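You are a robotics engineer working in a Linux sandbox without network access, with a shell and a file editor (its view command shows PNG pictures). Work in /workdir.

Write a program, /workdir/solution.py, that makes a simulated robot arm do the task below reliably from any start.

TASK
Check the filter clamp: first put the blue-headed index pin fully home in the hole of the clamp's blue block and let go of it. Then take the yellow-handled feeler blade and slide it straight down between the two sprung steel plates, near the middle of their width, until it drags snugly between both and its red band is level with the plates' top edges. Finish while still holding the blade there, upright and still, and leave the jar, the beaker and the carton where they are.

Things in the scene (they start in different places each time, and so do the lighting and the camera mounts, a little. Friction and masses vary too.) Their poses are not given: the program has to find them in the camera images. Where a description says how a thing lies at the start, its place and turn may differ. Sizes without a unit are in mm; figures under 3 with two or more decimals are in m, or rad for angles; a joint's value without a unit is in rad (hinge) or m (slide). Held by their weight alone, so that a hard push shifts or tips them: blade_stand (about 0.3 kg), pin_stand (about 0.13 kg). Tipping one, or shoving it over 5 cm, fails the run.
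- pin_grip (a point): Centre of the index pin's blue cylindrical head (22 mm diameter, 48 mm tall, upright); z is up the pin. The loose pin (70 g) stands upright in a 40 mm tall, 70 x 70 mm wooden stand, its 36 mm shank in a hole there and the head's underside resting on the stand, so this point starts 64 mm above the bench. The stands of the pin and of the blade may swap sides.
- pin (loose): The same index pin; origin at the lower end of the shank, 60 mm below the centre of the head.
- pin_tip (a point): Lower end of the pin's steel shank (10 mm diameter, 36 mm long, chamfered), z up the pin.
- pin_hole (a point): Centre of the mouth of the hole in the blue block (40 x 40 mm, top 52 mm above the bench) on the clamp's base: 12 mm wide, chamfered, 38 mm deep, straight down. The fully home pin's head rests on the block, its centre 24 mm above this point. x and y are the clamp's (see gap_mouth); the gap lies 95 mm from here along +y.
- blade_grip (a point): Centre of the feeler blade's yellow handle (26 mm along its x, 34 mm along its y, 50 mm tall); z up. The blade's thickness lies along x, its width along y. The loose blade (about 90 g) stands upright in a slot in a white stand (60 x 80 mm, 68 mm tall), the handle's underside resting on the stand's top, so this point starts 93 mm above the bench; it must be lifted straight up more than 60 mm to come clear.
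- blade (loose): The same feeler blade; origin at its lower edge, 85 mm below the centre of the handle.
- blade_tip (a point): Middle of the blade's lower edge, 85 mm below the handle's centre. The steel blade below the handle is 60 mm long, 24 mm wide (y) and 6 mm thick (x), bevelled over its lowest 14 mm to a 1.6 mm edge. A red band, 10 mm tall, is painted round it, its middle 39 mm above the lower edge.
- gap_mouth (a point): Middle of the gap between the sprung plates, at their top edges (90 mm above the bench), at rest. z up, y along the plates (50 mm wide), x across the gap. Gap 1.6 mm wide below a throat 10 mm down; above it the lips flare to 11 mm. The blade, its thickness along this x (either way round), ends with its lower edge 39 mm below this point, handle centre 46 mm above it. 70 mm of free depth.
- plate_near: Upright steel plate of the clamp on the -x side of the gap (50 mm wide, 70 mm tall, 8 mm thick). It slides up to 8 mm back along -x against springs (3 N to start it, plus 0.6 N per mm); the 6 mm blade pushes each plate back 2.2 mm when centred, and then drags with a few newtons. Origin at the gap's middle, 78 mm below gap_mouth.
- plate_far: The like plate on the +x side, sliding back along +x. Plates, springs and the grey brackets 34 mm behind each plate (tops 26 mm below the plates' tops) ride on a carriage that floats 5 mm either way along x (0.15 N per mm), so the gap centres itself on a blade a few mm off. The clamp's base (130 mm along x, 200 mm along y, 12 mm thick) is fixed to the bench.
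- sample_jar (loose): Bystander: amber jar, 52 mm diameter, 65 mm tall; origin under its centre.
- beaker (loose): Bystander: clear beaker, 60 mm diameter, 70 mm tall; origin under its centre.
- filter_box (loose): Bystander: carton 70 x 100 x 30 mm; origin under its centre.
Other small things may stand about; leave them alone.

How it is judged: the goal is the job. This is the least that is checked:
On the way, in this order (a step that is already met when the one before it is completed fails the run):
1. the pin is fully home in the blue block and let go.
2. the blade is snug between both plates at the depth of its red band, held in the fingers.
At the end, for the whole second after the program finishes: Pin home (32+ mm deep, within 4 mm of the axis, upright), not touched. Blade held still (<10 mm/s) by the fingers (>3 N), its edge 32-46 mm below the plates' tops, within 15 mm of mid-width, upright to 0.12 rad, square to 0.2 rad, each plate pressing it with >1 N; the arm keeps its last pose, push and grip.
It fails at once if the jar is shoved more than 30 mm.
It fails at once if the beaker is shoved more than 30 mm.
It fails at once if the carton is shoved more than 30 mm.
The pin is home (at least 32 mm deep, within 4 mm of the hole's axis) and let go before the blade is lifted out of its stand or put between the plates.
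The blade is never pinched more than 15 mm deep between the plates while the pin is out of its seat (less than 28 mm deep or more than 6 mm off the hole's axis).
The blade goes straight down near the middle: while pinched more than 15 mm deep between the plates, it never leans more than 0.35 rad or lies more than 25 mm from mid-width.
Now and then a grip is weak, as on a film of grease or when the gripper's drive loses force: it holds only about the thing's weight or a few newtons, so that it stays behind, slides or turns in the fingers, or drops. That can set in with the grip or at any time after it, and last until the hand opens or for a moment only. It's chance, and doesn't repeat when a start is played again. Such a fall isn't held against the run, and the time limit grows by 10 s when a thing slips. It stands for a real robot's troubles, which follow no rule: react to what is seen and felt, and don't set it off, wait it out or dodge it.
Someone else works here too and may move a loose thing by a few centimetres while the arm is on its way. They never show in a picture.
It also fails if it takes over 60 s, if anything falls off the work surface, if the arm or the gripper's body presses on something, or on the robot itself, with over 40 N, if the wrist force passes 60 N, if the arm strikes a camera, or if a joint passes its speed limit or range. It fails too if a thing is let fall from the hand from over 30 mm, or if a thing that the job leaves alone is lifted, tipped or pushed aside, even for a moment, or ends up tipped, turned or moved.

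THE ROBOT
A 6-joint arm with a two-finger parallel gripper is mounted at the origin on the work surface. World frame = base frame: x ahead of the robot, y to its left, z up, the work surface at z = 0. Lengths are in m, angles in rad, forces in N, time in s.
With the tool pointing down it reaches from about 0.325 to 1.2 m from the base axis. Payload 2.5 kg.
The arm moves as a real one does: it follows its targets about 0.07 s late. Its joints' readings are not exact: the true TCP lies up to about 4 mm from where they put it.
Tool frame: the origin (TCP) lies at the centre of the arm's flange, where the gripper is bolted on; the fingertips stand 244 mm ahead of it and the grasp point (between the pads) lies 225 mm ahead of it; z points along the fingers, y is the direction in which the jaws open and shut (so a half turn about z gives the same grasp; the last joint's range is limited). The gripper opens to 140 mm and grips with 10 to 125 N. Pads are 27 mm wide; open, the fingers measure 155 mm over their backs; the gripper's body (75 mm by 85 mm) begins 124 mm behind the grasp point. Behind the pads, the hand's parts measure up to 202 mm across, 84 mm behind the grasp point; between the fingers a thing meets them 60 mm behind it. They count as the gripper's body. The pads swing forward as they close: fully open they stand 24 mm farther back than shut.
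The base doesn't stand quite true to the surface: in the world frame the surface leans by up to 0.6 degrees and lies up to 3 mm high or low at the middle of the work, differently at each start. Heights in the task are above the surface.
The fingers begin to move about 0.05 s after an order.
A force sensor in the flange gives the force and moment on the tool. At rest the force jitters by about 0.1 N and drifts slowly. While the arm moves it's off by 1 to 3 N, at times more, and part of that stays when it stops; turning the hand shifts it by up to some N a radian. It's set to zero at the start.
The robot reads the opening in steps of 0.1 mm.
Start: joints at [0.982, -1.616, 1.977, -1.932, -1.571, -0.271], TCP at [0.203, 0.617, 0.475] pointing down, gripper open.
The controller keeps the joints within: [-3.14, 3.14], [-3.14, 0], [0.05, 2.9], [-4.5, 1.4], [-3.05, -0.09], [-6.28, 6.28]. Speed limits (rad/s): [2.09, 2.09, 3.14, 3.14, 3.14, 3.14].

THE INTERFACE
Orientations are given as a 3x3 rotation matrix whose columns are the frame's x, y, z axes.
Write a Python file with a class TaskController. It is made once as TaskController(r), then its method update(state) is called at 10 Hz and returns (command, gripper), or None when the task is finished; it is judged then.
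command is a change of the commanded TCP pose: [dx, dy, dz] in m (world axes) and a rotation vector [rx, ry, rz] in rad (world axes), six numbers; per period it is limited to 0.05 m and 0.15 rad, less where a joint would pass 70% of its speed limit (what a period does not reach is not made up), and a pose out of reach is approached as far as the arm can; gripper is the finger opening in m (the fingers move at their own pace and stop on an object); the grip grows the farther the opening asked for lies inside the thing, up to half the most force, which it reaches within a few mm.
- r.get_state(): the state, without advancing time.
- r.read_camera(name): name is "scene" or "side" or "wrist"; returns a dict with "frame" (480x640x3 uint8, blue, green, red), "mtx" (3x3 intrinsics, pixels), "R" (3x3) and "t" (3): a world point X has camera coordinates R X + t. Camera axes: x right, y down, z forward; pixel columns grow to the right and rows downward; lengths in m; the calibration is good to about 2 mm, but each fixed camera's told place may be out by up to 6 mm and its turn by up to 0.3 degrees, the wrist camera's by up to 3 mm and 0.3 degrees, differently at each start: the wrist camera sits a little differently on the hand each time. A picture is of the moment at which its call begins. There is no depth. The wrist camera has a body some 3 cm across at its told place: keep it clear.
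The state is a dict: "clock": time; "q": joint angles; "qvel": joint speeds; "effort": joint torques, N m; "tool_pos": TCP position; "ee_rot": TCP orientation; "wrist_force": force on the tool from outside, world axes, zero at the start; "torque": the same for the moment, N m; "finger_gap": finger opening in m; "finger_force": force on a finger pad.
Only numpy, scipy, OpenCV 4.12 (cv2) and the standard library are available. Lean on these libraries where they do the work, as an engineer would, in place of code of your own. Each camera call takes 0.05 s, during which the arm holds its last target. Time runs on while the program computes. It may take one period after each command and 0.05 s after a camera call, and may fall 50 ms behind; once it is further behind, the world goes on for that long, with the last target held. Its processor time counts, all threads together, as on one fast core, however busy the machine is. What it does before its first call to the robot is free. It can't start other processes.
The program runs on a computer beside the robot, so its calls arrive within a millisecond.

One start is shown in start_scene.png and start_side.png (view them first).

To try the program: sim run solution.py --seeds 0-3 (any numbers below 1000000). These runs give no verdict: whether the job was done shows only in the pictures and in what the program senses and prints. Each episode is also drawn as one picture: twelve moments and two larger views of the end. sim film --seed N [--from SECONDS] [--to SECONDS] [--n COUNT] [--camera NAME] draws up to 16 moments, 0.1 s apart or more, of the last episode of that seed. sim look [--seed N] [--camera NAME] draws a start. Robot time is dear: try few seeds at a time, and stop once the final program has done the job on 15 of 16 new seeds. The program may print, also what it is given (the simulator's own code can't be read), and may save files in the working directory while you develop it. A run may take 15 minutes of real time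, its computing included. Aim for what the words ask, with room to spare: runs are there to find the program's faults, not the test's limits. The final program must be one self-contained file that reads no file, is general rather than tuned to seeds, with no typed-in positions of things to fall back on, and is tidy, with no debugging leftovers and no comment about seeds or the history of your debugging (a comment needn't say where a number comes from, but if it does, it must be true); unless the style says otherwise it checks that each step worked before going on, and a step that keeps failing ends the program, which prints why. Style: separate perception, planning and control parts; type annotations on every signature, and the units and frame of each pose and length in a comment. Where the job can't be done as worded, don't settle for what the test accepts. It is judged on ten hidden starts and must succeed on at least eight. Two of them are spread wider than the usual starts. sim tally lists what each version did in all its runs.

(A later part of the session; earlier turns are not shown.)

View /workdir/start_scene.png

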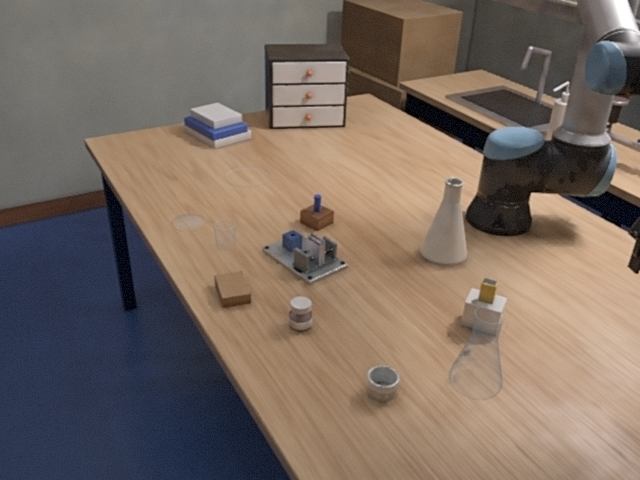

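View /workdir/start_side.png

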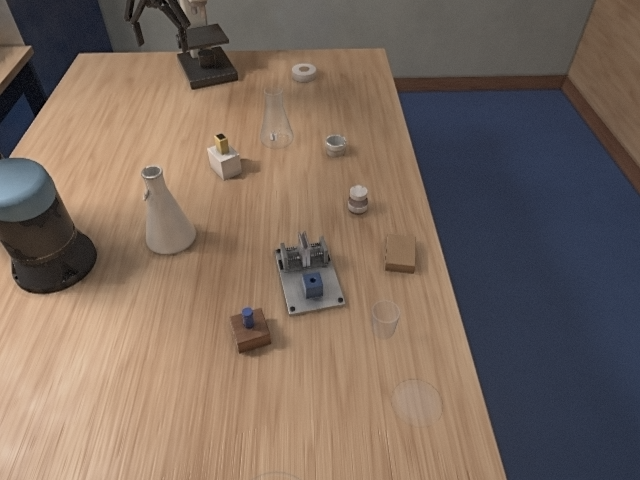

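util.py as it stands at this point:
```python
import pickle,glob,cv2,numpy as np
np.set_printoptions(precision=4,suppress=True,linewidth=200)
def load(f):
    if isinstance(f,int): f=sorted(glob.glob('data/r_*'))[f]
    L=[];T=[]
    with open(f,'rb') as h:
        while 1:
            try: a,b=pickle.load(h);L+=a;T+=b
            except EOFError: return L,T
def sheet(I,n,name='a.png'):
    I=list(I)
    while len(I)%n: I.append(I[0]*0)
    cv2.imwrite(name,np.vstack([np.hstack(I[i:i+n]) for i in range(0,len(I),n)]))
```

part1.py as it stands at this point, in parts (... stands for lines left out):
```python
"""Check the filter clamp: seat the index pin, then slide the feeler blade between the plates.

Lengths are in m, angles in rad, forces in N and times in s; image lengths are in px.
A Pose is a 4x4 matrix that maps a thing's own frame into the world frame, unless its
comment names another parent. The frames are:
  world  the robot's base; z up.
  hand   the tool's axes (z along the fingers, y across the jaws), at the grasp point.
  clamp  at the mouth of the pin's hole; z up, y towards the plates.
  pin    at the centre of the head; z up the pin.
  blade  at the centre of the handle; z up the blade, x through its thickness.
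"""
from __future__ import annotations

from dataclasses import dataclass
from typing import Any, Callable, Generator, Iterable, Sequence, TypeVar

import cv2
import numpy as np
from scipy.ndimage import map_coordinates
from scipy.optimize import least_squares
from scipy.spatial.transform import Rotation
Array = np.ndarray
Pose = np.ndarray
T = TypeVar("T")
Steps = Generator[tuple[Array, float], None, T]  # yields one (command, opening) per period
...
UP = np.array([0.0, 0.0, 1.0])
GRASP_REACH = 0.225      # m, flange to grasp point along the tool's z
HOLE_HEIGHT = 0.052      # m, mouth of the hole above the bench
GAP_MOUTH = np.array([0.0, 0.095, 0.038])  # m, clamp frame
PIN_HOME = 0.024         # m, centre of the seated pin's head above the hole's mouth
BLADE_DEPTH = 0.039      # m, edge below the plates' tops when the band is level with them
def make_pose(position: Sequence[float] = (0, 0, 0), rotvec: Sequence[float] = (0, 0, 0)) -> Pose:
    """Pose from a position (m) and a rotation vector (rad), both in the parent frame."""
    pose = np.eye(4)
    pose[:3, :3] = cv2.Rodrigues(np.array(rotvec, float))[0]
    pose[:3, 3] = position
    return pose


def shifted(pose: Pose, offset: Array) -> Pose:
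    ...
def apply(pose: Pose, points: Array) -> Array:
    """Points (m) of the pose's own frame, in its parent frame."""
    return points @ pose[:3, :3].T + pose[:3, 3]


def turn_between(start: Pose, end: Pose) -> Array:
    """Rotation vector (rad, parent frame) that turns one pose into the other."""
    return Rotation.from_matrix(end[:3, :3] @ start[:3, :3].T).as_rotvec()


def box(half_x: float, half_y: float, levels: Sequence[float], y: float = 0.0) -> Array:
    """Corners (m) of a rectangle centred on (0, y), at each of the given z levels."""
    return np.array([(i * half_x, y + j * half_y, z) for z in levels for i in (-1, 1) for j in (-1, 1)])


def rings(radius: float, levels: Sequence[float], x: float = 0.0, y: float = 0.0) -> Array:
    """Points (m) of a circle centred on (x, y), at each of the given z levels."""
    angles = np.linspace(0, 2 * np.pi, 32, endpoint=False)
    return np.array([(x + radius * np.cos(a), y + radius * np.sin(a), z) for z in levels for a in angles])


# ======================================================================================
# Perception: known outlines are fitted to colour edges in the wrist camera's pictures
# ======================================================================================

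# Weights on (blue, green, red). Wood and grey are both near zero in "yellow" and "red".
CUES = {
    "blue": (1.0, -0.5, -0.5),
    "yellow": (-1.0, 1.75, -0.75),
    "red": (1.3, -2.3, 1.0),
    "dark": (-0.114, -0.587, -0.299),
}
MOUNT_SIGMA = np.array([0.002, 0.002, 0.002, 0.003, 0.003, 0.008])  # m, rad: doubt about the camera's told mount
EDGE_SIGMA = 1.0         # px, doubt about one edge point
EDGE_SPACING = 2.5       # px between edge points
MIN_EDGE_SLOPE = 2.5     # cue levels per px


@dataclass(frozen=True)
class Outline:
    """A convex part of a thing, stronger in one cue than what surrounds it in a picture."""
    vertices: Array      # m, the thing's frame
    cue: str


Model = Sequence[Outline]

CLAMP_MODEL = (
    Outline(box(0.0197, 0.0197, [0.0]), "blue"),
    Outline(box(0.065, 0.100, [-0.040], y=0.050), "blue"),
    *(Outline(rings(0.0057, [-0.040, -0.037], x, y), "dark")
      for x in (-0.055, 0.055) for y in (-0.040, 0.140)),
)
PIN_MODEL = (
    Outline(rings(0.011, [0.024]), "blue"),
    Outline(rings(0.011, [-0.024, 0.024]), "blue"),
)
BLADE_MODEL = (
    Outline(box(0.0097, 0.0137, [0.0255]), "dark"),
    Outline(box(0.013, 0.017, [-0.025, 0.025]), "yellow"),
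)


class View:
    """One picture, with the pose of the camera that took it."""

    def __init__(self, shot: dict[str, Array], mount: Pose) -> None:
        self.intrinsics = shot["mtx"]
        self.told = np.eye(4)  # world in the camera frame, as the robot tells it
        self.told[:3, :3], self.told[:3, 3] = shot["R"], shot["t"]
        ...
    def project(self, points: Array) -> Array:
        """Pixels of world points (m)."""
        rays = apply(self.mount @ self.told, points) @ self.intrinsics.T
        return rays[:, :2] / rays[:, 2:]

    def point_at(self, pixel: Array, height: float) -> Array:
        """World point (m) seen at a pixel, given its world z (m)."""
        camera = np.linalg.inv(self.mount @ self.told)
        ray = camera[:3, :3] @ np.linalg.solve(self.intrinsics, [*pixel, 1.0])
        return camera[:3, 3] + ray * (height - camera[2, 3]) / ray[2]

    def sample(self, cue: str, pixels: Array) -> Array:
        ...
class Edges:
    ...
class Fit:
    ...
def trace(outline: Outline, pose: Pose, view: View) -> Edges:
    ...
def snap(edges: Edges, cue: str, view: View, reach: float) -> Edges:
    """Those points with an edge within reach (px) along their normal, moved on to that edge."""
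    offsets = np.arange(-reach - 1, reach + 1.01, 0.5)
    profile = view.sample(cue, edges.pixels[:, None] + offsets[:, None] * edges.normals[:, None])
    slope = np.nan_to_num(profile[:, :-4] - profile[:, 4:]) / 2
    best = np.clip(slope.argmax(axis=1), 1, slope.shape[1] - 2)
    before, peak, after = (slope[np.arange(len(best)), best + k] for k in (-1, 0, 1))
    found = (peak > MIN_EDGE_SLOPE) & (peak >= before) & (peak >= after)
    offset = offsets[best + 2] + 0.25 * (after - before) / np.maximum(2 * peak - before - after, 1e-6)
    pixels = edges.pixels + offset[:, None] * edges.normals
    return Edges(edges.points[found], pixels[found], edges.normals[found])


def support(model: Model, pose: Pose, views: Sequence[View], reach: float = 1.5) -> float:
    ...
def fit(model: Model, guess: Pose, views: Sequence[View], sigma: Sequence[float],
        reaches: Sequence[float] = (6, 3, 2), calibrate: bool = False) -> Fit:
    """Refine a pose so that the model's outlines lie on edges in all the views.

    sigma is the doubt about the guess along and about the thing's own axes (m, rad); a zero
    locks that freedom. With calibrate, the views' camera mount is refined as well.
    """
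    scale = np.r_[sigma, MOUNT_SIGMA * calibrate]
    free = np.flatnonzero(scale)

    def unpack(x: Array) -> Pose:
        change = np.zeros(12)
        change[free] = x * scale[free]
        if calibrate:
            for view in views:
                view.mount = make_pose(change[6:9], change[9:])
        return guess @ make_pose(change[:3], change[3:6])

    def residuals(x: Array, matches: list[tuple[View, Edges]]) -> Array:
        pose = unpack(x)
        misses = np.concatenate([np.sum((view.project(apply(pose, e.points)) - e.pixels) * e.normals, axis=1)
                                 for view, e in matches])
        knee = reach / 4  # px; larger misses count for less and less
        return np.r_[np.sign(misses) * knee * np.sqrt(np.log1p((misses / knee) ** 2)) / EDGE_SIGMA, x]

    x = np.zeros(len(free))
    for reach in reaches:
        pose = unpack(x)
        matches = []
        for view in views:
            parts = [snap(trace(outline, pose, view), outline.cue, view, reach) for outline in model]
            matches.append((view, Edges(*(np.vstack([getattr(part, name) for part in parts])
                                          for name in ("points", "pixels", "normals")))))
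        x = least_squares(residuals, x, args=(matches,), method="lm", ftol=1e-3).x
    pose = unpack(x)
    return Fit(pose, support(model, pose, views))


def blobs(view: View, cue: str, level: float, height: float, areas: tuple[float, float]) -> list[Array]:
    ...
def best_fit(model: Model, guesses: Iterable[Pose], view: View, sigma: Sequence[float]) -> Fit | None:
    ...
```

```bash
cd /workdir; cat > solution.py <<'E'
"""Check the filter clamp: seat the index pin, then slide the feeler blade between the plates.

Lengths are in m, angles in rad, forces in N and times in s; image lengths are in px.
A Pose is a 4x4 matrix that maps a thing's own frame into the world frame, unless its
comment names another parent. The frames are:
  world  the robot's base; z up.
  hand   the tool's axes (z along the fingers, y across the jaws, the camera on +x),
         with its origin at the grasp point.
  clamp  at the mouth of the pin's hole; z up, y towards the plates.
  part   at the centre of the pin's head or the blade's handle; z away from the tip and,
         for the blade, x through its thickness.
"""
from __future__ import annotations

from dataclasses import dataclass
from typing import Any, Generator, Iterable, Sequence, TypeVar

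import cv2
import numpy as np
from scipy.ndimage import map_coordinates
from scipy.optimize import least_squares
from scipy.spatial.transform import Rotation

Array = np.ndarray
Pose = np.ndarray
State = dict[str, Any]
Order = tuple[Array, float]  # change of the TCP pose (m, rad; world axes), finger opening (m)
T = TypeVar("T")
Steps = Generator[Order, None, T]  # yields one order per period, then returns a T


class Setback(Exception):
    """A step did not work; it may be tried again."""


class Failure(Exception):
    """The job cannot go on."""


# ======================================================================================
# Geometry
# ======================================================================================

UP = np.array([0.0, 0.0, 1.0])


def make_pose(position: Sequence[float] = (0, 0, 0), rotvec: Sequence[float] = (0, 0, 0)) -> Pose:
    """Pose from a position (m) and a rotation vector (rad), both in the parent frame."""
    pose = np.eye(4)
    pose[:3, :3] = cv2.Rodrigues(np.array(rotvec, float))[0]
    pose[:3, 3] = position
    return pose


def nudged(pose: Pose, offset: Sequence[float], rotvec: Sequence[float] = (0, 0, 0)) -> Pose:
    """The pose moved (m) and turned (rad) about its own origin, along the parent's axes."""
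    result = make_pose(pose[:3, 3] + offset, rotvec)
    result[:3, :3] = result[:3, :3] @ pose[:3, :3]
    return result


def relative(parent: Pose, pose: Pose) -> Pose:
    """A pose expressed in the frame of another."""
    return np.linalg.inv(parent) @ pose


def apply(pose: Pose, points: Array) -> Array:
    """Points (m) of the pose's own frame, in its parent frame."""
    return points @ pose[:3, :3].T + pose[:3, 3]


def distance(first: Pose, second: Pose) -> float:
    """Distance (m) between the origins of two poses."""
    return float(np.linalg.norm(first[:3, 3] - second[:3, 3]))


def turn_between(start: Pose, end: Pose) -> Array:
    """Rotation vector (rad, parent frame) that turns one pose into the other."""
    return Rotation.from_matrix(end[:3, :3] @ start[:3, :3].T).as_rotvec()


def hand_pose(position: Sequence[float], heading: float, lean: Sequence[float] = (0, 0, 0)) -> Pose:
    """Hand at a world position (m): pointing down with its x at a heading (rad), then leant (rad)."""
    return nudged(make_pose(position, heading * UP) @ np.diag([1.0, -1, -1, 1]), (0, 0, 0), lean)


def heading_and_lean(hand: Pose) -> tuple[float, Array]:
    """The heading (rad) and the horizontal rotation vector (rad, world) that make up a hand pose."""
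    lean = Rotation.align_vectors([hand[:3, 2]], [-UP])[0]
    x_axis = lean.inv().apply(hand[:3, 0])
    return float(np.arctan2(x_axis[1], x_axis[0])), lean.as_rotvec()


def box(half_x: float, half_y: float, levels: Sequence[float], y: float = 0.0) -> Array:
    """Corners (m) of a rectangle centred on (0, y), at each of the given z levels."""
    return np.array([(i * half_x, y + j * half_y, z) for z in levels for i in (-1, 1) for j in (-1, 1)])


def rings(radius: float, levels: Sequence[float], x: float = 0.0, y: float = 0.0) -> Array:
    """Points (m) of a circle centred on (x, y), at each of the given z levels."""
    angles = np.linspace(0, 2 * np.pi, 32, endpoint=False)
    return np.array([(x + radius * np.cos(a), y + radius * np.sin(a), z) for z in levels for a in angles])


# ======================================================================================
# The things
# ======================================================================================

@dataclass(frozen=True)
class Outline:
    """A convex piece of a thing, stronger in one colour cue than what surrounds it."""
    vertices: Array      # m, the thing's frame
    cue: str
    top: bool = False    # a top face, seen only from the thing's +z side


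Model = tuple[Outline, ...]


@dataclass(frozen=True)
class Part:
    """A loose thing that is to be put into the clamp."""
    name: str
    cue: str                     # colour of its grip
    grip_model: Model            # what shows wherever it is
    shaft_model: Model           # what shows only when it is out of its stand and the clamp
    widths: tuple[float, float]  # m, of the grip along part x and y
    length: float                # m, centre of the grip to the tip
    stand_height: float          # m, centre of the grip above the bench when in its stand
    seat: tuple[float, ...]      # m, clamp frame: centre of the grip when in place
    depth: float                 # m, tip below the mouth of the hole or gap when in place
    is_round: bool


HOLE_HEIGHT = 0.052  # m, origin of the clamp frame above the bench
CLAMP_MODEL: Model = (
    Outline(box(0.0197, 0.0197, [0.0]), "blue"),             # top of the block
    Outline(box(0.065, 0.100, [-0.040], y=0.050), "blue"),   # base, bluer than the wood
    *(Outline(rings(0.0057, [-0.040, -0.037], x, y), "dark")  # screw heads
      for x in (-0.055, 0.055) for y in (-0.040, 0.140)),
)
PIN = Part(
    name="pin", cue="blue",
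    grip_model=(Outline(rings(0.0109, [0.024]), "blue", top=True),
                Outline(rings(0.0108, [-0.023, 0.024]), "blue")),
    shaft_model=(Outline(rings(0.005, [-0.059, -0.024]), "blue"),),
    widths=(0.022, 0.022), length=0.060, stand_height=0.064,
    seat=(0.0, 0.0, 0.024), depth=0.036, is_round=True)
BLADE = Part(
    name="blade", cue="yellow",
    grip_model=(Outline(box(0.0097, 0.0137, [0.0255]), "dark", top=True),  # cap on the handle
                Outline(box(0.0128, 0.0168, [-0.0245, 0.0245]), "yellow")),
    shaft_model=(Outline(box(0.003, 0.012, [-0.051, -0.041]), "red"),),    # band
    widths=(0.026, 0.034), length=0.085, stand_height=0.093,
    seat=(0.0, 0.095, 0.084), depth=0.039, is_round=False)


# ======================================================================================
# Perception: known outlines are fitted to colour edges in the wrist camera's pictures
# ======================================================================================

CUES = {  # weights on (blue, green, red)
    "blue": (1.0, -0.5, -0.5),
    "yellow": (-1.0, 1.75, -0.75),
    "red": (0.0, -1.0, 1.0),
    "dark": (-0.114, -0.587, -0.299),
}
MOUNT_SIGMA = np.array([0.002, 0.002, 0.002, 0.003, 0.003, 0.008])  # m, rad; camera frame
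EDGE_SPACING = 2.5     # px between the points of an outline
MIN_EDGE_SLOPE = 2.5   # cue levels per px
MIN_SUPPORT = 0.55     # share of the outlines that must show for a thing in the open
MIN_HELD_SUPPORT = 0.35  # the same for a thing between the fingers


class View:
    """One picture, with the pose of the camera that took it."""

    def __init__(self, shot: dict[str, Array], mount: Pose) -> None:
        self.intrinsics = shot["mtx"]
        self.told = np.eye(4)  # world in the camera frame, as the robot tells it
        self.told[:3, :3], self.told[:3, 3] = shot["R"], shot["t"]
        self.mount = mount     # told camera frame in the true camera frame
        frame = cv2.GaussianBlur(shot["frame"].astype(np.float32), (0, 0), 0.7)
        self.size = np.array(frame.shape[1::-1])
        self.cues = {name: frame @ np.float32(weights) for name, weights in CUES.items()}

    @property
    def camera(self) -> Pose:
        """The camera's pose."""
        return np.linalg.inv(self.mount @ self.told)

    def project(self, points: Array) -> Array:
        """Pixels of world points (m)."""
        rays = apply(self.mount @ self.told, points) @ self.intrinsics.T
        return rays[..., :2] / rays[..., 2:]

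    def point_at(self, pixel: Array, height: float) -> Array:
        """World point (m) seen at a pixel, given its world z (m)."""
        camera = self.camera
        ray = camera[:3, :3] @ np.linalg.solve(self.intrinsics, [*pixel, 1.0])
        return camera[:3, 3] + ray * (height - camera[2, 3]) / ray[2]

    def sample(self, cue: str, pixels: Array) -> Array:
        """The cue at the given pixels."""
        return map_coordinates(self.cues[cue], [pixels[..., 1], pixels[..., 0]], order=1, mode="nearest")


@dataclass
class Edges:
    """Points of an outline and where they lie in one view."""
    points: Array    # m, the thing's frame
    pixels: Array    # px
    normals: Array   # outward unit vectors in the picture


@dataclass
class Fit:
    """A pose found in pictures."""
    pose: Pose
    support: float   # share of the model's outlines that lie on an edge


def trace(outline: Outline, pose: Pose, view: View) -> Edges:
    """Evenly spaced points round the outline's silhouette, as far as it can be seen."""
    world = apply(pose, outline.vertices)
    corners = view.project(world)
    start = cv2.convexHull(corners.astype(np.float32), returnPoints=False)[:, 0]
    end = np.roll(start, -1)
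    sides = corners[end] - corners[start]
    lengths = np.linalg.norm(sides, axis=1) + 1e-9
    reached = np.cumsum(lengths)
    along = np.linspace(0, reached[-1], int(np.clip(reached[-1] / EDGE_SPACING, 8, 160)), endpoint=False)
    side = np.searchsorted(reached, along, side="right")
    rest = ((reached[side] - along) / lengths[side])[:, None]
    points = rest * outline.vertices[start[side]] + (1 - rest) * outline.vertices[end[side]]
    normals = (sides[:, ::-1] * (1, -1) / lengths[:, None])[side]
    pixels = view.project(apply(pose, points))
    seen = np.all((pixels > 3) & (pixels < view.size - 4), axis=1)
    if outline.top:
        sight = view.camera[:3, 3] - world[0]
        seen &= sight @ pose[:3, 2] > 0.5 * np.linalg.norm(sight)
    return Edges(points[seen], pixels[seen], normals[seen])


def snap(edges: Edges, cue: str, view: View, reach: float) -> Edges:
    """Those points with an edge within reach (px) along their normal, moved on to that edge."""
    offsets = np.arange(-reach - 1.5, reach + 1.51, 0.5)
    profile = view.sample(cue, edges.pixels[:, None] + offsets[:, None] * edges.normals[:, None])
    slope = (profile[:, :-4] - profile[:, 4:]) / 2
    best = 1 + slope[:, 1:-1].argmax(axis=1)
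    before, peak, after = (slope[np.arange(len(best)), best + k] for k in (-1, 0, 1))
    found = (peak > MIN_EDGE_SLOPE) & (peak >= before) & (peak >= after)
    offset = offsets[best + 2] + 0.25 * (after - before) / np.maximum(2 * peak - before - after, 1e-6)
    pixels = edges.pixels + offset[:, None] * edges.normals
    return Edges(edges.points[found], pixels[found], edges.normals[found])


def support(model: Model, pose: Pose, views: Sequence[View]) -> float:
    """Mean share of each outline in view that lies within a pixel of an edge."""
    traced = [(trace(outline, pose, view), outline.cue, view) for view in views for outline in model]
    shares = [len(snap(edges, cue, view, 1.0).points) / len(edges.points)
              for edges, cue, view in traced if len(edges.points) > 4]
    return float(np.mean(shares)) if shares else 0.0


def fit(model: Model, guess: Pose, views: Sequence[View], sigma: Sequence[float],
        axes: Pose = np.eye(4), reaches: Sequence[float] = (4, 2, 2), calibrate: bool = False) -> Fit:
    """Refine a pose so that the model's outlines lie on edges in all the views.

    sigma is the doubt about the guess along and about the given axes (m, rad); a zero locks
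    that freedom. Edges are sought within each of the reaches (px) in turn. With calibrate,
    the views' camera mount is refined as well.
    """
    scale = np.r_[sigma, MOUNT_SIGMA * calibrate]
    free = np.flatnonzero(scale)

    def unpack(x: Array) -> Pose:
        change = np.zeros(12)
        change[free] = x * scale[free]
        if calibrate:
            for view in views:
                view.mount = make_pose(change[6:9], change[9:])
        return nudged(guess, axes[:3, :3] @ change[:3], axes[:3, :3] @ change[3:6])

    def match(pose: Pose, view: View, reach: float) -> Edges:
        pieces = [snap(trace(outline, pose, view), outline.cue, view, reach) for outline in model]
        return Edges(np.vstack([piece.points for piece in pieces]),
                     np.vstack([piece.pixels for piece in pieces]),
                     np.vstack([piece.normals for piece in pieces]))

    def residuals(x: Array, matches: Sequence[Edges], knee: float) -> Array:
        """Misses (px), counting less and less beyond the knee (px), and the guess's pull."""
        pose = unpack(x)
        misses = np.concatenate([np.sum((view.project(apply(pose, m.points)) - m.pixels) * m.normals, axis=1)
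                                 for view, m in zip(views, matches)])
        return np.r_[np.sign(misses) * knee * np.sqrt(np.log1p((misses / knee) ** 2)), x]

    x = np.zeros(len(free))
    for reach in reaches:
        matches = [match(unpack(x), view, reach) for view in views]
        x = least_squares(residuals, x, args=(matches, reach / 4), method="lm", ftol=1e-3).x
    pose = unpack(x)
    return Fit(pose, support(model, pose, views))


def align(model: Model, guess: Pose, view: View, spread: float) -> tuple[float, Pose]:
    """Slide a guess level by up to spread (px) to where its outlines show most; also says how much."""
    steps = np.arange(-spread, spread + 1, 2.0)
    shifts = np.stack(np.meshgrid(steps, steps), axis=-1).reshape(-1, 1, 2)
    scores = []
    for outline in model:
        edges = trace(outline, guess, view)
        if len(edges.points) > 4:
            pixels, normals = edges.pixels[::2] + shifts, 2 * edges.normals[::2]
            contrast = view.sample(outline.cue, pixels - normals) - view.sample(outline.cue, pixels + normals)
            scores.append(np.tanh(contrast / 25).mean(axis=1))
    if not scores:
        return 0.0, guess
    score = np.mean(scores, axis=0)
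    centre = view.point_at(view.project(guess[:3, 3]) + shifts[score.argmax(), 0], guess[2, 3])
    return float(score.max()), nudged(guess, centre - guess[:3, 3])


def search(model: Model, guesses: Iterable[Pose], view: View, spread: float, sigma: Sequence[float],
           axes: Pose = np.eye(4)) -> Fit:
    """The best of the fits that start from the most promising guesses."""
    ranked = sorted((align(model, guess, view, spread) for guess in guesses), key=lambda pair: -pair[0])
    return max((fit(model, guess, [view], sigma, axes) for _, guess in ranked[:3]),
               key=lambda result: result.support, default=Fit(np.eye(4), 0.0))


def patches(view: View, cue: str, height: float) -> list[Array]:
    """World centres (m) of the small blue or yellow patches, taken to lie at a world z (m)."""
    level = 20 if cue == "blue" else np.median(view.cues[cue][::8, ::8]) + 10
    mask = cv2.morphologyEx(np.uint8(view.cues[cue] > level), cv2.MORPH_CLOSE, np.ones((5, 5), np.uint8))
    centres = []
    for contour in cv2.findContours(mask, cv2.RETR_EXTERNAL, cv2.CHAIN_APPROX_SIMPLE)[0]:
        moments = cv2.moments(cv2.convexHull(contour))
        if moments["m00"] > 20:
            pixel = np.array([moments["m10"], moments["m01"]]) / moments["m00"]
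            centre, right, below = (view.point_at(pixel + step, height) for step in ((0, 0), (1, 0), (0, 1)))
            area = moments["m00"] * np.linalg.norm(np.cross(right - centre, below - centre))  # m^2
            if 1e-4 < area < 6e-3:
                centres.append(centre)
    return centres


def find_clamp(view: View) -> Pose | None:
    """The clamp's pose, if the view shows it."""
    guesses = [make_pose(centre, yaw * UP) for centre in patches(view, "blue", HOLE_HEIGHT)
               for yaw in np.arange(-np.pi, np.pi, 0.06)]
    found = search(CLAMP_MODEL, guesses, view, 2, (0.01, 0.01, 0.004, 0, 0, 0.1))
    return found.pose if found.support > MIN_SUPPORT else None


def find_standing(part: Part, view: View, height: float) -> Fit:
    """The likeliest pose of the part upright, with its centre near a world z (m)."""
    yaws = [0.0] if part.is_round else np.arange(0, np.pi, 0.2)
    guesses = [make_pose(centre - 0.015 * UP, yaw * UP)
               for centre in patches(view, part.cue, height + 0.015) for yaw in yaws]
    return search(part.grip_model, guesses, view, 12, (0.01, 0.01, 0.004, 0, 0, 0.2 * (not part.is_round)))


def find_lying(part: Part, view: View, bench: float) -> Fit:
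    """The likeliest pose of the part on its side, on or near a bench at a world z (m)."""
    rolls = [0.0] if part.is_round else [0.0, np.pi / 2]
    guesses = [make_pose(centre, yaw * UP) @ make_pose(rotvec=(0, np.pi / 2, 0)) @ make_pose(rotvec=roll * UP)
               for centre in patches(view, part.cue, bench + 0.02)
               for yaw in np.arange(-np.pi, np.pi, 0.2) for roll in rolls]
    return search(part.grip_model + part.shaft_model, guesses, view, 4, (0.01, 0.01, 0.015, 0.1, 0.1, 0.2))


def is_standing(pose: Pose) -> bool:
    """Whether a part's pose is about upright."""
    return bool(pose[2, 2] > 0.9)


def find_part(part: Part, view: View, clamp: Pose, may_lie: bool) -> Pose | None:
    """The part's pose in its stand, in the clamp or, if it may have fallen, on its side."""
    bench = clamp[2, 3] - HOLE_HEIGHT
    fits = [find_standing(part, view, bench + part.stand_height)]
    if may_lie:
        fits.append(find_lying(part, view, bench))
    found = max(fits, key=lambda result: result.support)
    return found.pose if found.support > MIN_SUPPORT else None


def refine_part(part: Part, pose: Pose, views: Sequence[View]) -> Fit:
    """A part's pose from several views of it at rest."""
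    if is_standing(pose):
        sigma = (0.01, 0.01, 0.01, 0, 0, 0.1 * (not part.is_round))
        return fit(part.grip_model, pose, views, sigma, reaches=(8, 4, 2, 2))
    sigma = (0.01, 0.01, 0.02, 0.1, 0.1, 0.1)
    return fit(part.grip_model + part.shaft_model, pose, views, sigma, reaches=(8, 4, 2, 2))


def track_held(part: Part, view: View, hand: Pose, held: Pose) -> Pose | None:
    """The part's pose in the hand frame, given its last one; it can only slide and turn on the pads."""
    expected = hand @ held
    steady = fit(part.grip_model, expected, [view], (0.0005, 0.0005, 0, 0, 0, 0), hand, (2, 2))
    guesses = [nudged(expected, slide * expected[:3, 2], turn * hand[:3, 1])
               for slide in np.arange(-0.036, 0.037, 0.003) for turn in np.arange(-0.6, 0.61, 0.15)]
    moved = search(part.grip_model, guesses, view, 0, (0.004, 0, 0.004, 0, 0.06, 0), hand)
    found = moved if moved.support > steady.support + 0.08 or distance(steady.pose, expected) > 0.001 else steady
    return relative(hand, found.pose) if found.support > MIN_HELD_SUPPORT else None


# ======================================================================================
# Planning: where the hand should be
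# ======================================================================================

SURVEY_POINTS = ((0.50, 0.0, 0.50), (0.62, 0.0, 0.48), (0.42, -0.22, 0.45), (0.45, 0.25, 0.45))  # m, world
FINGERTIP_REACH = 0.019   # m, fingertips ahead of the grasp point
PAD_HALF_WIDTH = 0.0135   # m
CARRY_HEIGHT = 0.073      # m, clamp frame: lowest point of a carried part, above the plates and the pin
LOOK_HEIGHT = 0.180       # m, clamp frame: hand when it looks for a part or crosses the bench empty
SIDE_GRASP_ANGLE = np.pi / 3  # rad between the hand and a part that is picked up off its side


def working_heading(clamp: Pose) -> float:
    """Hand heading (rad) with the jaws across the gap and the camera on the block's side."""
    return float(np.arctan2(-clamp[1, 1], -clamp[0, 1]))


def calibration_poses(clamp: Pose) -> list[Pose]:
    """Hand poses a quarter turn apart from which the camera sees the whole clamp."""
    heading = working_heading(clamp)
    return [hand_pose(apply(clamp, np.array([-0.01, 0.04, 0.13])), heading + np.pi / 2),
            hand_pose(apply(clamp, np.array([0.0, 0.11, 0.12])), heading)]


def look_pose(point: Array, clamp: Pose, aside: float = 0.0) -> Pose:
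    """Hand pose with the camera over a world point (m), or some way aside of it (m)."""
    heading = working_heading(clamp)
    return hand_pose((*point[:2], clamp[2, 3] + LOOK_HEIGHT), heading) @ make_pose((-0.06, aside, 0))


def grasp_standing(part: Part, pose: Pose, clamp: Pose) -> Pose:
    """Hand pose that takes an upright part from above, the blade by its broad faces."""
    heading = working_heading(clamp)
    if not part.is_round:
        along_width = np.arctan2(pose[1, 1], pose[0, 1])
        heading += (along_width - heading + np.pi / 2) % np.pi - np.pi / 2
    return hand_pose(pose[:3, 3] + 0.003 * UP, heading)


def grasp_lying(part: Part, pose: Pose, angle: float) -> Pose:
    """Hand pose that takes a part off its side, at an angle (rad) to the part's z axis."""
    axis = pose[:3, 2]
    flat = abs(pose[2, 0]) > abs(pose[2, 1])
    across = np.cross(UP, axis) if part.is_round else pose[:3, int(flat)]
    normal = np.cross(axis, across)
    normal *= np.sign(normal[2]) / np.linalg.norm(normal)
    sin, cos = np.sin(angle), np.cos(angle)
    hand = np.eye(4)
    hand[:3, 0], hand[:3, 2] = sin * axis - cos * normal, -cos * axis - sin * normal
    hand[:3, 1] = np.cross(hand[:3, 2], hand[:3, 0])
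    pad_corner = FINGERTIP_REACH * sin + PAD_HALF_WIDTH * cos  # m, below the grasp point
    hand[:3, 3] = pose[:3, 3] + 0.004 * axis + (pad_corner - part.widths[int(not flat)] / 2) * normal
    return hand


def has_room(hand: Pose, clamp: Pose) -> bool:
    """Whether a leaning hand keeps its camera away from the robot's base and over the work area."""
    camera = apply(hand, np.array([0.10, 0.02, -0.20]))[:2]  # m, world
    return bool(np.linalg.norm(camera) > 0.42 and np.linalg.norm(camera - apply(clamp, np.array(BLADE.seat))[:2]) < 0.36)


def grip_width(part: Part, held: Pose) -> float:
    """The part's width (m) between the pads, given its pose in the hand frame."""
    return part.widths[int(abs(held[1, 1]) > abs(held[1, 0]))]


def seating_pose(part: Part, held: Pose, clamp: Pose) -> Pose:
    """Hand pose that has the part, held as given (hand frame), upright in its place.

    Of the equal ways round, a leaning hand leans away from the robot and an upright one
    has its camera on the block's side.
    """
    turns = np.arange(0, 2 * np.pi, np.pi / 16 if part.is_round else np.pi)
    hands = [clamp @ make_pose(part.seat, turn * UP) @ np.linalg.inv(held) for turn in turns]
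    if held[2, 2] < -0.8:
        return min(hands, key=lambda hand: hand[:3, 0] @ clamp[:3, 1])
    return min(hands, key=lambda hand: hand[:3, 2] @ clamp[:3, 3])


def at_carry_height(hand: Pose, part: Part, held: Pose, clamp: Pose) -> Pose:
    """The hand pose raised or lowered so that the held part (hand frame) clears the clamp."""
    lowest = apply(hand @ held, np.array([[0, 0, -part.length], [0, 0, 0.025]]))[:, 2].min()
    return nudged(hand, (clamp[2, 3] + CARRY_HEIGHT - lowest) * UP)


def seat_error(part: Part, pose: Pose, clamp: Pose) -> Array:
    """How far (m, clamp frame) the part's tip is from where it belongs."""
    tip = apply(relative(clamp, pose), -part.length * UP)
    return tip - (part.seat - part.length * UP)


# ======================================================================================
# Control: timed, force-guarded motions of the hand
# ======================================================================================

PERIOD = 0.1             # s
FLANGE = make_pose((0, 0, -0.225))  # the TCP in the hand frame
TRAVEL_SPEED = 0.45      # m/s, peak
TURN_SPEED = 1.4         # rad/s, peak, about the vertical
LEAN_SPEED = 0.7         # rad/s, peak
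BUMP_FORCE = 12.0        # N, on top of the sensor's shift with turning
SHIFT_PER_TURN = 10.0    # N/rad
SQUEEZE = 0.012          # m, opening asked for inside the part's width
FIRM_GRIP = 40.0         # N on a pad; a sound grip gives about 60


class Arm:
    """Keeps the commanded hand pose and finger opening, and moves them period by period."""

    def __init__(self, state: State) -> None:
        self.state = state
        self.target = self.hand
        self.opening: float = state["finger_gap"]  # m
        self.gripping = False

    @property
    def hand(self) -> Pose:
        """The measured hand pose."""
        tcp = np.eye(4)
        tcp[:3, :3], tcp[:3, 3] = self.state["ee_rot"], self.state["tool_pos"]
        return tcp @ np.linalg.inv(FLANGE)

    @property
    def force(self) -> Array:
        """The force on the tool (N, world axes), with the sensor's offset."""
        return np.array(self.state["wrist_force"])

    @property
    def empty(self) -> bool:
        """Whether the fingers have come to the opening asked for, with nothing between them."""
        return bool(self.state["finger_gap"] < self.opening + 0.003)

    def step(self, hand: Pose) -> Steps[None]:
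        """Command a hand pose for one period."""
        before, after = self.target @ FLANGE, hand @ FLANGE
        self.target = hand
        yield np.r_[after[:3, 3] - before[:3, 3], turn_between(before, after)], self.opening
        if self.gripping and self.empty:
            self.gripping = False
            raise Setback("it slipped out of the fingers")

    def pause(self, seconds: float) -> Steps[None]:
        """Hold the commanded pose."""
        for _ in range(round(seconds / PERIOD)):
            yield from self.step(self.target)

    def sweep(self, goal: Pose, speed: float = TRAVEL_SPEED) -> Steps[None]:
        """Command a smooth straight move to a hand pose at a peak speed (m/s); back off from a bump."""
        start, rest = self.target, self.force
        (heading, lean), (end_heading, end_lean) = heading_and_lean(start), heading_and_lean(goal)
        way, tilt = goal[:3, 3] - start[:3, 3], end_lean - lean
        turn = (end_heading - heading + np.pi) % (2 * np.pi) - np.pi
        if abs(self.state["q"][5] - turn) > 5.0:  # the last joint turns against the heading
            turn -= 2 * np.pi * np.sign(turn)
        seconds = max(np.linalg.norm(way) / speed + np.linalg.norm(tilt) / LEAN_SPEED / 2,
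                      abs(turn) / TURN_SPEED, np.linalg.norm(tilt) / LEAN_SPEED, PERIOD)
        limit = BUMP_FORCE + SHIFT_PER_TURN * min(abs(turn) + np.linalg.norm(tilt), 2.0)
        passed = [start, start]
        for phase in np.linspace(0, np.pi, int(np.ceil(seconds * np.pi / 2 / PERIOD)) + 1)[1:]:
            share = (1 - np.cos(phase)) / 2
            passed.append(hand_pose(start[:3, 3] + share * way, heading + share * turn, lean + share * tilt))
            yield from self.step(passed[-1])
            if np.linalg.norm(self.force - rest) > limit:
                yield from self.step(passed[-2])
                yield from self.step(passed[-3])
                raise Setback("the hand bumped into something")

    def move(self, goal: Pose, speed: float = TRAVEL_SPEED) -> Steps[None]:
        """Move to a hand pose at a peak speed (m/s) and come to rest there."""
        for _ in range(3):
            yield from self.sweep(goal, speed)
            yield from self.pause(0.2)
            if distance(self.hand, goal) < 0.002 and np.linalg.norm(turn_between(self.hand, goal)) < 0.01:
                return
            yield from self.pause(0.2)
            self.target = self.hand  # the controller drops what it could not reach
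        raise Setback("the hand could not reach its goal")

    def press(self, direction: Array, way: float, stop_force: float, fast: tuple[float, float] = (0, 0)) -> Steps[Array]:
        """Feel along a world direction for up to way (m), giving way to sideways forces.

        Goes faster over the stretch fast (m from the start) and stops at stop_force (N).
        Returns the mean force (N, world axes) over the last three periods.
        """
        rest, gone, felt = self.force, 0.0, [np.zeros(3)]
        while gone < way - 1e-6 and -felt[-1] @ direction < stop_force:
            sideways = felt[-1] - (felt[-1] @ direction) * direction
            size = np.linalg.norm(sideways) + 1e-9
            give = sideways / size * np.clip((size - 2.0) * 1e-4, 0, 5e-4)
            advance = 0.0 if size > 12 else min(0.003 if fast[0] <= gone < fast[1] else 0.001, way - gone)
            gone += advance
            yield from self.step(nudged(self.target, advance * direction + give))
            felt.append(self.force - rest)
            if size > 25 or len(felt) > 100:
                break
        return np.mean(felt[-3:], axis=0)

    def close(self, width: float) -> Steps[None]:
        """Grip a thing of the given width (m)."""
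        self.opening = width - SQUEEZE
        yield from self.await_fingers()
        if self.empty or self.state["finger_gap"] > width + 0.004:
            raise Setback(f"the fingers closed to {self.state['finger_gap'] * 1e3:.0f} mm")
        self.gripping = True

    def open(self, opening: float) -> Steps[None]:
        """Set the fingers to an opening (m), letting go of what they hold."""
        self.gripping, self.opening = False, opening
        yield from self.await_fingers()

    def await_fingers(self) -> Steps[None]:
        """Wait until the fingers have stopped."""
        yield from self.pause(PERIOD)
        for _ in range(15):
            gap = self.state["finger_gap"]
            yield from self.pause(PERIOD)
            if abs(self.state["finger_gap"] - gap) < 0.0005:
                return


# ======================================================================================
# The job
# ======================================================================================

ATTEMPTS = 5
WIDE_OPENING = 0.080     # m
MOUTH_CLEARANCE = 0.008  # m, tip above the hole or gap for the last look
PIN_OFFSETS = ((0, 0), (0.002, 0), (-0.002, 0), (0, 0.002), (0, -0.002))  # m, clamp frame, tried in turn


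class TaskController:
    """Runs the job, one order per call of update."""

    def __init__(self, r: Any) -> None:
        self.robot = r
        self.arm = Arm(r.get_state())
        self.mount = np.eye(4)   # told wrist camera frame in the true one
        self.clamp = np.eye(4)   # set by the survey
        self.held = np.eye(4)    # hand frame: the part in the fingers, while the arm grips one
        self.steps = self.job()

    def update(self, state: State) -> Order | None:
        """The order for this period, or None when the job is over."""
        self.arm.state = state
        try:
            return next(self.steps, None)
        except (Failure, Setback) as reason:
            print(f"Stopped: {reason}.")
            return None

    def job(self) -> Steps[None]:
        """Find everything, seat the pin, then the blade."""
        places, view = yield from self.survey()
        yield from self.calibrate(view)
        for part in (PIN, BLADE):
            yield from self.install(part, places[part.name])
        print("Done: the pin is home and the blade is held between the plates.")

    def look(self) -> View:
        """A picture from the wrist camera."""
        return View(self.robot.read_camera("wrist"), self.mount)

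    def survey(self) -> Steps[tuple[dict[str, Array], View]]:
        """Find the clamp from high up; returns the parts' world places (m) and the clamp's view."""
        places: dict[str, Array] = {}
        clamp_view = None
        for point in SURVEY_POINTS:
            yield from self.arm.move(hand_pose(point, 0.0))
            view = self.look()
            if clamp_view is None and (clamp := find_clamp(view)) is not None:
                self.clamp, clamp_view = clamp, view
            for part in (PIN, BLADE):
                found = find_standing(part, view, part.stand_height)
                if part.name not in places and found.support > MIN_SUPPORT:
                    places[part.name] = found.pose[:3, 3]
            if clamp_view is not None and len(places) == 2:
                return places, clamp_view
        raise Failure("the clamp, the pin and the blade were not all found")

    def calibrate(self, first_view: View) -> Steps[None]:
        """Measure the clamp closely, and with it how the camera sits on the hand."""
        views = [first_view]
        self.arm.opening = WIDE_OPENING
        for pose in calibration_poses(self.clamp):
            yield from self.arm.move(pose)
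            views.append(self.look())
        found = fit(CLAMP_MODEL, self.clamp, views, (0.01, 0.01, 0.005, 0.008, 0.008, 0.05),
                    reaches=(10, 5, 2, 2), calibrate=True)
        if found.support < MIN_SUPPORT:
            raise Failure("the close views of the clamp do not agree")
        self.clamp, self.mount = found.pose, first_view.mount

    def install(self, part: Part, place: Array) -> Steps[None]:
        """Bring a part from about a world place (m) into the clamp, starting over after a setback."""
        for attempt in range(ATTEMPTS):
            try:
                if not self.arm.gripping:
                    yield from self.pick(part, place, may_lie=attempt > 0)
                yield from self.carry(part)
                yield from (self.seat_pin() if part is PIN else self.seat_blade())
                return
            except Setback as reason:
                print(f"{self.arm.state['clock']:.1f} s, {part.name}: {reason}.")
                place = self.arm.hand[:3, 3]
        raise Failure(f"the {part.name} was not in place after {ATTEMPTS} attempts")

    # ---- Picking ----

    def withdraw(self) -> Steps[None]:
        """Take the empty hand back along its fingers and up to a height where it can cross the bench."""
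        if self.arm.opening < max(BLADE.widths):
            yield from self.arm.open(0.05)
        if self.arm.target[2, 2] > -0.95:
            yield from self.arm.sweep(self.arm.target @ make_pose((0, 0, -0.05)), 0.25)
        rise = self.clamp[2, 3] + 0.11 - self.arm.target[2, 3]
        if rise > 0:
            yield from self.arm.sweep(nudged(self.arm.target, rise * UP))
        self.arm.opening = WIDE_OPENING

    def locate(self, part: Part, place: Array, may_lie: bool) -> Steps[tuple[Pose, View]]:
        """Find the part near a world place (m) or else from higher up; returns a view from above it."""
        yield from self.withdraw()
        wider = [hand_pose(point, 0.0) for point in SURVEY_POINTS]
        station = look_pose(place, self.clamp)
        for _ in range(6):
            yield from self.arm.move(station)
            view = self.look()
            pose = find_part(part, view, self.clamp, may_lie)
            if pose is None and not wider:
                break
            above = wider.pop(0) if pose is None else look_pose(pose[:3, 3], self.clamp)
            if pose is not None and distance(above, station) < 0.06:
                return pose, view
            station = above
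        raise Failure(f"the {part.name} is nowhere to be seen")

    def pick(self, part: Part, place: Array, may_lie: bool) -> Steps[None]:
        """Find the part from about a world place (m) and take a firm hold of it."""
        pose, view = yield from self.locate(part, place, may_lie)
        if is_standing(pose):
            yield from self.pick_standing(part, pose, view)
        else:
            yield from self.pick_lying(part, pose, view)

    def pick_standing(self, part: Part, pose: Pose, view: View) -> Steps[None]:
        """Come down on an upright part, checking on the way that it is still where it was seen."""
        views = [view]
        for height, speed in ((0.06, TRAVEL_SPEED), (0.0, 0.15)):  # m above the grasp, m/s
            yield from self.arm.move(nudged(grasp_standing(part, pose, self.clamp), height * UP), speed)
            views.append(self.look())
            pose = refine_part(part, pose, views).pose
            if min(support(part.grip_model, pose, [each]) for each in views) < MIN_SUPPORT - 0.1:
                raise Setback("it is no longer where it was seen")
        for _ in range(3):
            yield from self.take(part, pose)
            start, grasp = self.arm.target, self.held
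            yield from self.arm.move(nudged(start, 0.015 * UP), 0.1)
            self.check_held(part)
            if distance(self.held, grasp) < 0.002 and self.arm.state["finger_force"] > FIRM_GRIP:
                return
            print(f"{self.arm.state['clock']:.1f} s, {part.name}: the grip is weak; taking it again.")
            yield from self.arm.move(nudged(start, min(distance(self.held, grasp), 0.015) * UP), 0.1)
            yield from self.arm.open(0.045)
            yield from self.arm.move(start, 0.1)
            pose = fit(part.grip_model, pose, [self.look()], (0.002, 0.002, 0, 0, 0, 0)).pose
        raise Setback("the grip stays weak")

    def pick_lying(self, part: Part, pose: Pose, view: View) -> Steps[None]:
        """Take a fallen part with a leaning hand, so that it can be turned upright."""
        yield from self.arm.move(nudged(look_pose(pose[:3, 3], self.clamp, aside=0.07), -0.06 * UP))
        found = refine_part(part, pose, [view, self.look()])
        if found.support < MIN_SUPPORT - 0.1:
            raise Setback("its pose on the bench is not clear")
        pose = found.pose
        grasp = grasp_lying(part, pose, min(SIDE_GRASP_ANGLE, np.arccos(pose[2, 2])))
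        roomy = has_room(grasp, self.clamp)
        if not roomy:
            grasp = grasp_lying(part, pose, np.pi / 2)
        self.arm.opening = grip_width(part, relative(grasp, pose)) + 0.022
        yield from self.arm.move(nudged(grasp, 0.14 * UP))
        yield from self.arm.move(nudged(grasp, 0.035 * UP), 0.2)
        yield from self.arm.press(-UP, 0.043, 4.0, fast=(0, 0.024))
        yield from self.arm.move(nudged(self.arm.target, 0.004 * UP))
        if self.arm.target[2, 3] > grasp[2, 3] + 0.012:
            raise Setback("something is in the way of the fingers")
        yield from self.take(part, pose)
        if not roomy:
            yield from self.turn_round(part)
            raise Setback("it had to be laid the other way round")

    def turn_round(self, part: Part) -> Steps[None]:
        """Lay a part that was just taken off the bench back on the same spot, end for end."""
        start = self.arm.target
        middle = apply(start @ self.held, (0.025 - part.length) / 2 * UP)
        end = make_pose(middle, np.pi * UP) @ make_pose(-middle) @ start
        for hand in (start, end):
            yield from self.arm.move(nudged(hand, 0.13 * UP))
        yield from self.arm.move(nudged(end, 0.012 * UP), 0.2)
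        yield from self.arm.press(-UP, 0.012, 4.0)
        yield from self.arm.open(grip_width(part, self.held) + 0.022)

    def take(self, part: Part, pose: Pose) -> Steps[None]:
        """Close the fingers on the part at its pose and measure how it then sits in them."""
        held = relative(self.arm.hand, pose)
        yield from self.arm.close(grip_width(part, held))
        hand = self.arm.hand
        held = squared_up(part, held)
        self.held = relative(hand, fit(part.grip_model, hand @ held, [self.look()],
                                       (0.002, 0.001, 0, 0, 0, 0), hand).pose)

    def check_held(self, part: Part) -> View:
        """Measure anew how the part sits in the hand; returns the view."""
        view = self.look()
        held = track_held(part, view, self.arm.hand, self.held)
        if held is not None:
            self.held = held
        return view

    # ---- Placing ----

    def carry(self, part: Part) -> Steps[None]:
        """Lift the part straight up and bring it, upright, over its place."""
        yield from self.arm.move(at_carry_height(self.arm.target, part, self.held, self.clamp), 0.3)
        self.check_held(part)
        above = at_carry_height(seating_pose(part, self.held, self.clamp), part, self.held, self.clamp)
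        level = at_carry_height(self.arm.target, part, self.held, self.clamp)
        if level[2, 3] > self.arm.target[2, 3] + 0.005:
            yield from self.arm.sweep(level)
        yield from self.arm.move(above)
        self.check_held(part)

    def aim(self, part: Part, offset: Sequence[float] = (0, 0)) -> Steps[None]:
        """Bring the tip just over the mouth, seeing it and the clamp in one picture; offset in m, clamp frame."""
        lift = self.clamp[:3, :3] @ (*offset, part.depth + MOUTH_CLEARANCE)
        yield from self.arm.move(nudged(seating_pose(part, self.held, self.clamp), lift), 0.2)
        view = self.check_held(part)
        leaning = self.arm.target[2, 2] > -0.9
        found = fit(CLAMP_MODEL, self.clamp, [view], (0.003, 0.003, 0.003 * leaning, 0, 0, 0.01))
        if found.support > MIN_HELD_SUPPORT:
            self.clamp = found.pose
        yield from self.arm.move(nudged(seating_pose(part, self.held, self.clamp), lift), 0.1)

    def held_error(self, part: Part) -> Array:
        """Look how far (m, clamp frame) the held part's tip is from where it belongs."""
        self.check_held(part)
        return seat_error(part, self.arm.hand @ self.held, self.clamp)

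    def seat_pin(self) -> Steps[None]:
        """Feel the pin down into its hole, let go, and see that it is home."""
        down = -self.clamp[:3, 2]
        way = PIN.depth + MOUTH_CLEARANCE
        for offset in PIN_OFFSETS:
            yield from self.aim(PIN, offset)
            yield from self.arm.press(down, way + 0.004, 6.0, fast=(MOUTH_CLEARANCE + 0.007, way - 0.006))
            yield from self.arm.pause(0.1)
            height = self.held_error(PIN)[2]
            if height < 0.012:
                break
            print(f"{self.arm.state['clock']:.1f} s, pin: it stopped {height * 1e3:.0f} mm short; aiming again.")
            yield from self.arm.move(nudged(self.arm.target, (height - way) * down), 0.1)
        else:
            raise Failure("the pin does not go into its hole")
        yield from self.arm.open(0.05)
        views = [self.look()]
        yield from self.withdraw()
        yield from self.arm.move(hand_pose(apply(self.clamp, np.array([0, 0.06, 0.11])), working_heading(self.clamp)))
        views.append(self.look())
        found = fit(PIN.grip_model[:1], self.clamp @ make_pose(PIN.seat), views, (0.002, 0.002, 0.01, 0, 0, 0))
        error = seat_error(PIN, found.pose, self.clamp)
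        print(f"Pin seen {np.round(error * 1e3, 1)} mm from home (clamp frame).")
        if found.support < MIN_SUPPORT or np.abs(error).max() > 0.0035:
            raise Setback("it is not home")

    def seat_blade(self) -> Steps[None]:
        """Slide the blade down to its band, taking it again if it slides in the fingers."""
        down = -self.clamp[:3, 2]
        yield from self.aim(BLADE)
        grasp, way, drag = self.held, BLADE.depth + MOUTH_CLEARANCE, 0.0
        for _ in range(ATTEMPTS):
            force = yield from self.arm.press(down, way, 15.0, fast=(0.022, way - 0.004))
            drag = max(drag, -force @ down)
            yield from self.arm.pause(0.2)
            error = self.held_error(BLADE)
            lean = np.arccos(min((self.arm.hand @ self.held)[:3, 2] @ -down, 1.0))
            if np.abs(error).max() < 0.003 and lean < 0.05 and self.arm.state["finger_force"] > 10:
                print(f"Blade seen {np.round(error * 1e3, 1)} mm from its place (clamp frame), "
                      f"leaning {lean:.3f} rad; drag {drag:.1f} N.")
                return
            print(f"{self.arm.state['clock']:.1f} s, blade: it is {np.round(error * 1e3, 1)} mm off; correcting.")
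            if error[2] > BLADE.depth - 0.006:
                raise Setback("it did not enter the gap")
            if distance(self.held, grasp) > 0.002 or self.arm.state["finger_force"] < FIRM_GRIP:
                yield from self.regrip(grasp)
            way = max(self.held_error(BLADE)[2], 0.0)
            yield from self.arm.move(nudged(seating_pose(BLADE, self.held, self.clamp), -way * down), 0.05)
        raise Failure("the blade does not stay at the depth of its band")

    def regrip(self, grasp: Pose) -> Steps[None]:
        """Take the blade afresh, as it was first held (hand frame), while it stands in the gap."""
        pose = self.arm.hand @ self.held
        yield from self.arm.open(grip_width(BLADE, self.held) + 0.008)
        yield from self.arm.move(nudged(self.arm.target, pose[:3, 3] - (self.arm.hand @ grasp)[:3, 3]), 0.1)
        yield from self.take(BLADE, pose)
E
python3 - <<'E'
s=open('/workdir/solution.py').read()
s=s.replace('''def seating_pose(''','''def squared_up(part: Part, held: Pose) -> Pose:
    """The part's pose (hand frame) once the closing pads have centred it and turned it square to them."""
    axis = held[:3, 2] * (1, 0, 1)
    axis /= np.linalg.norm(axis)
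    jaws = np.array([0.0, 1.0, 0.0])
    by_broad_faces = part.is_round or grip_width(part, held) == part.widths[0]
    x_axis = jaws if by_broad_faces else np.cross(jaws, axis)
    squared = make_pose(held[:3, 3] * (1, 0, 1))
    squared[:3, :3] = np.column_stack([x_axis, np.cross(axis, x_axis), axis])
    return squared


def seating_pose(''')
open('/workdir/solution.py','w').write(s)
E
cat > t7.py <<'E'
from util import *
from solution import *
import time
S=[]
for f in sorted(glob.glob('data/p1*')): S.append(pickle.load(open(f,'rb'))[0][3][2])
for f in sorted(glob.glob('data/r_*')): S.append(load(f)[0][0][2])
for c in S:
    t=time.time();v=View(c,np.eye(4));C=find_clamp(v);print(C[:3,3],round(support(CLAMP_MODEL,C,[v]),2),round(time.time()-t,2),end=' ')
    for p in(PIN,BLADE): F=find_standing(p,v,p.stand_height);print(F.pose[:3,3],round(F.support,2),end=' ')
    print(round(time.time()-t,2))
L,T=load(1);L=[l for l in L if l[0]=='wrist']
m=make_pose([-0.0025,0.0008,0.0007],[-0.0033,-0.0013,-0.0076])
for part,ids,z in((PIN,range(6,11),.0032),(BLADE,range(16,21),.0035)):
    H=squared_up(part,relative(hand_pose((0,0,0),-np.pi/2),make_pose((0,0,-z))))
    for i in ids:
        t=time.time();v=View(L[i][2],m);h=Arm(L[i][1]).hand;H2=track_held(part,v,h,H)
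        print(part.name,i,H2[:3,3],H2[0,2].round(3),support(part.grip_model,h@H,[v]),support(part.grip_model,h@H2,[v]),time.time()-t);H=H2
        for d in(.002,.005,.015): H3=track_held(part,v,h,nudged(H,(0,0,d)));print('   ',d,(H3-H)[:3,3],H3[0,2].round(3),end='')
        print()
E
python3 t7.py
```

```text
[ 0.515  -0.0842  0.0572] 0.96 0.23 [0.5506 0.2462 0.0632] 0.98 [ 0.4463 -0.1939  0.092 ] 0.85 0.27
[ 0.5718 -0.077   0.0524] 1.0 0.25 [0.5574 0.2433 0.0623] 0.95 [ 0.6482 -0.2373  0.0926] 0.82 0.3
[ 0.6177 -0.0316  0.0506] 1.0 0.33 [0.5347 0.3579 0.0623] 0.94 [ 0.4842 -0.1971  0.0922] 0.9 0.38
[0.6457 0.0289 0.0519] 0.96 0.24 [0.4914 0.2447 0.0628] 0.96 [ 0.4396 -0.2117  0.0913] 0.79 0.29
pin 6 [-0.0003  0.0001  0.0032] 0.0 0.5171830985915493 0.5294366197183098 0.11565947532653809
    0.002 [-0.0009 -0.0003  0.002 ] -0.0    0.005 [-0.0004  0.      0.0001] 0.021    0.015 [-0.0004  0.      0.0002] 0.021
pin 7 [-0.0001  0.0002  0.0032] 0.0 0.6164788732394366 0.6064788732394366 0.11198878288269043
    0.002 [-0.0009 -0.0003  0.002 ] 0.0    0.005 [-0.0003 -0.     -0.0002] 0.026    0.015 [-0.0004 -0.      0.0001] 0.022
pin 8 [-0.0004  0.0001  0.0032] 0.0 0.5490140845070423 0.5319718309859155 0.10793018341064453
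    0.002 [-0.0009 -0.0003  0.002 ] 0.0    0.005 [-0.0007  0.      0.0003] 0.027    0.015 [-0.0027  0.      0.0006] 0.11
pin 9 [-0.0004  0.0001  0.0032] 0.0 0.5490140845070423 0.5490140845070423 0.10571908950805664
    0.002 [-0.0008 -0.0003  0.002 ] 0.0    0.005 [-0.0009  0.      0.0003] 0.033    0.015 [-0.0009 -0.      0.0003] 0.034
pin 10 [-0.0021  0.0001 -0.0013] 0.069 0.11929577464788732 0.6107142857142858 0.10828208923339844
    0.002 [-0.0009 -0.0004  0.002 ] 0.069    0.005 [-0.      0.      0.0002] 0.066    0.015 [-0.      0.      0.0001] 0.066
blade 16 [-0.0002 -0.0004  0.0035] 0.0 0.4544708777686628 0.6270166803390758 0.11085867881774902
    0.002 [-0.0002  0.     -0.0003] 0.021    0.005 [-0.0002  0.     -0.0003] 0.021    0.015 [-0.0003  0.     -0.0003] 0.02
blade 17 [-0.0009 -0.0004  0.0043] 0.021 0.6810910582444627 0.7592132505175984 0.10604429244995117
    0.002 [ 0.  0. -0.] 0.021    0.005 [-0.  0.  0.] 0.021    0.015 [-0. -0.  0.] 0.021
blade 18 [-0.0009 -0.0004  0.0043] 0.021 0.7639751552795031 0.7592132505175984 0.11220002174377441
    0.002 [ 0.0002  0.     -0.0002] 0.014    0.005 [ 0.0002  0.     -0.0001] 0.014    0.015 [ 0.0002  0.     -0.0001] 0.014
blade 19 [-0.0009 -0.0004  0.0043] 0.021 0.7639751552795031 0.7639751552795031 0.11389517784118652
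    0.002 [ 0.0004  0.     -0.0005] 0.013    0.005 [ 0.0003 -0.     -0.0004] 0.013    0.015 [ 0.0003  0.     -0.0004] 0.013
blade 20 [-0.0009 -0.0004  0.0043] 0.021 0.7592132505175984 0.7544513457556936 0.0982823371887207
    0.002 [-0.0008 -0.0002  0.002 ] 0.021    0.005 [ 0.0004 -0.     -0.0004] 0.011    0.015 [ 0.0004 -0.     -0.0004] 0.011
```

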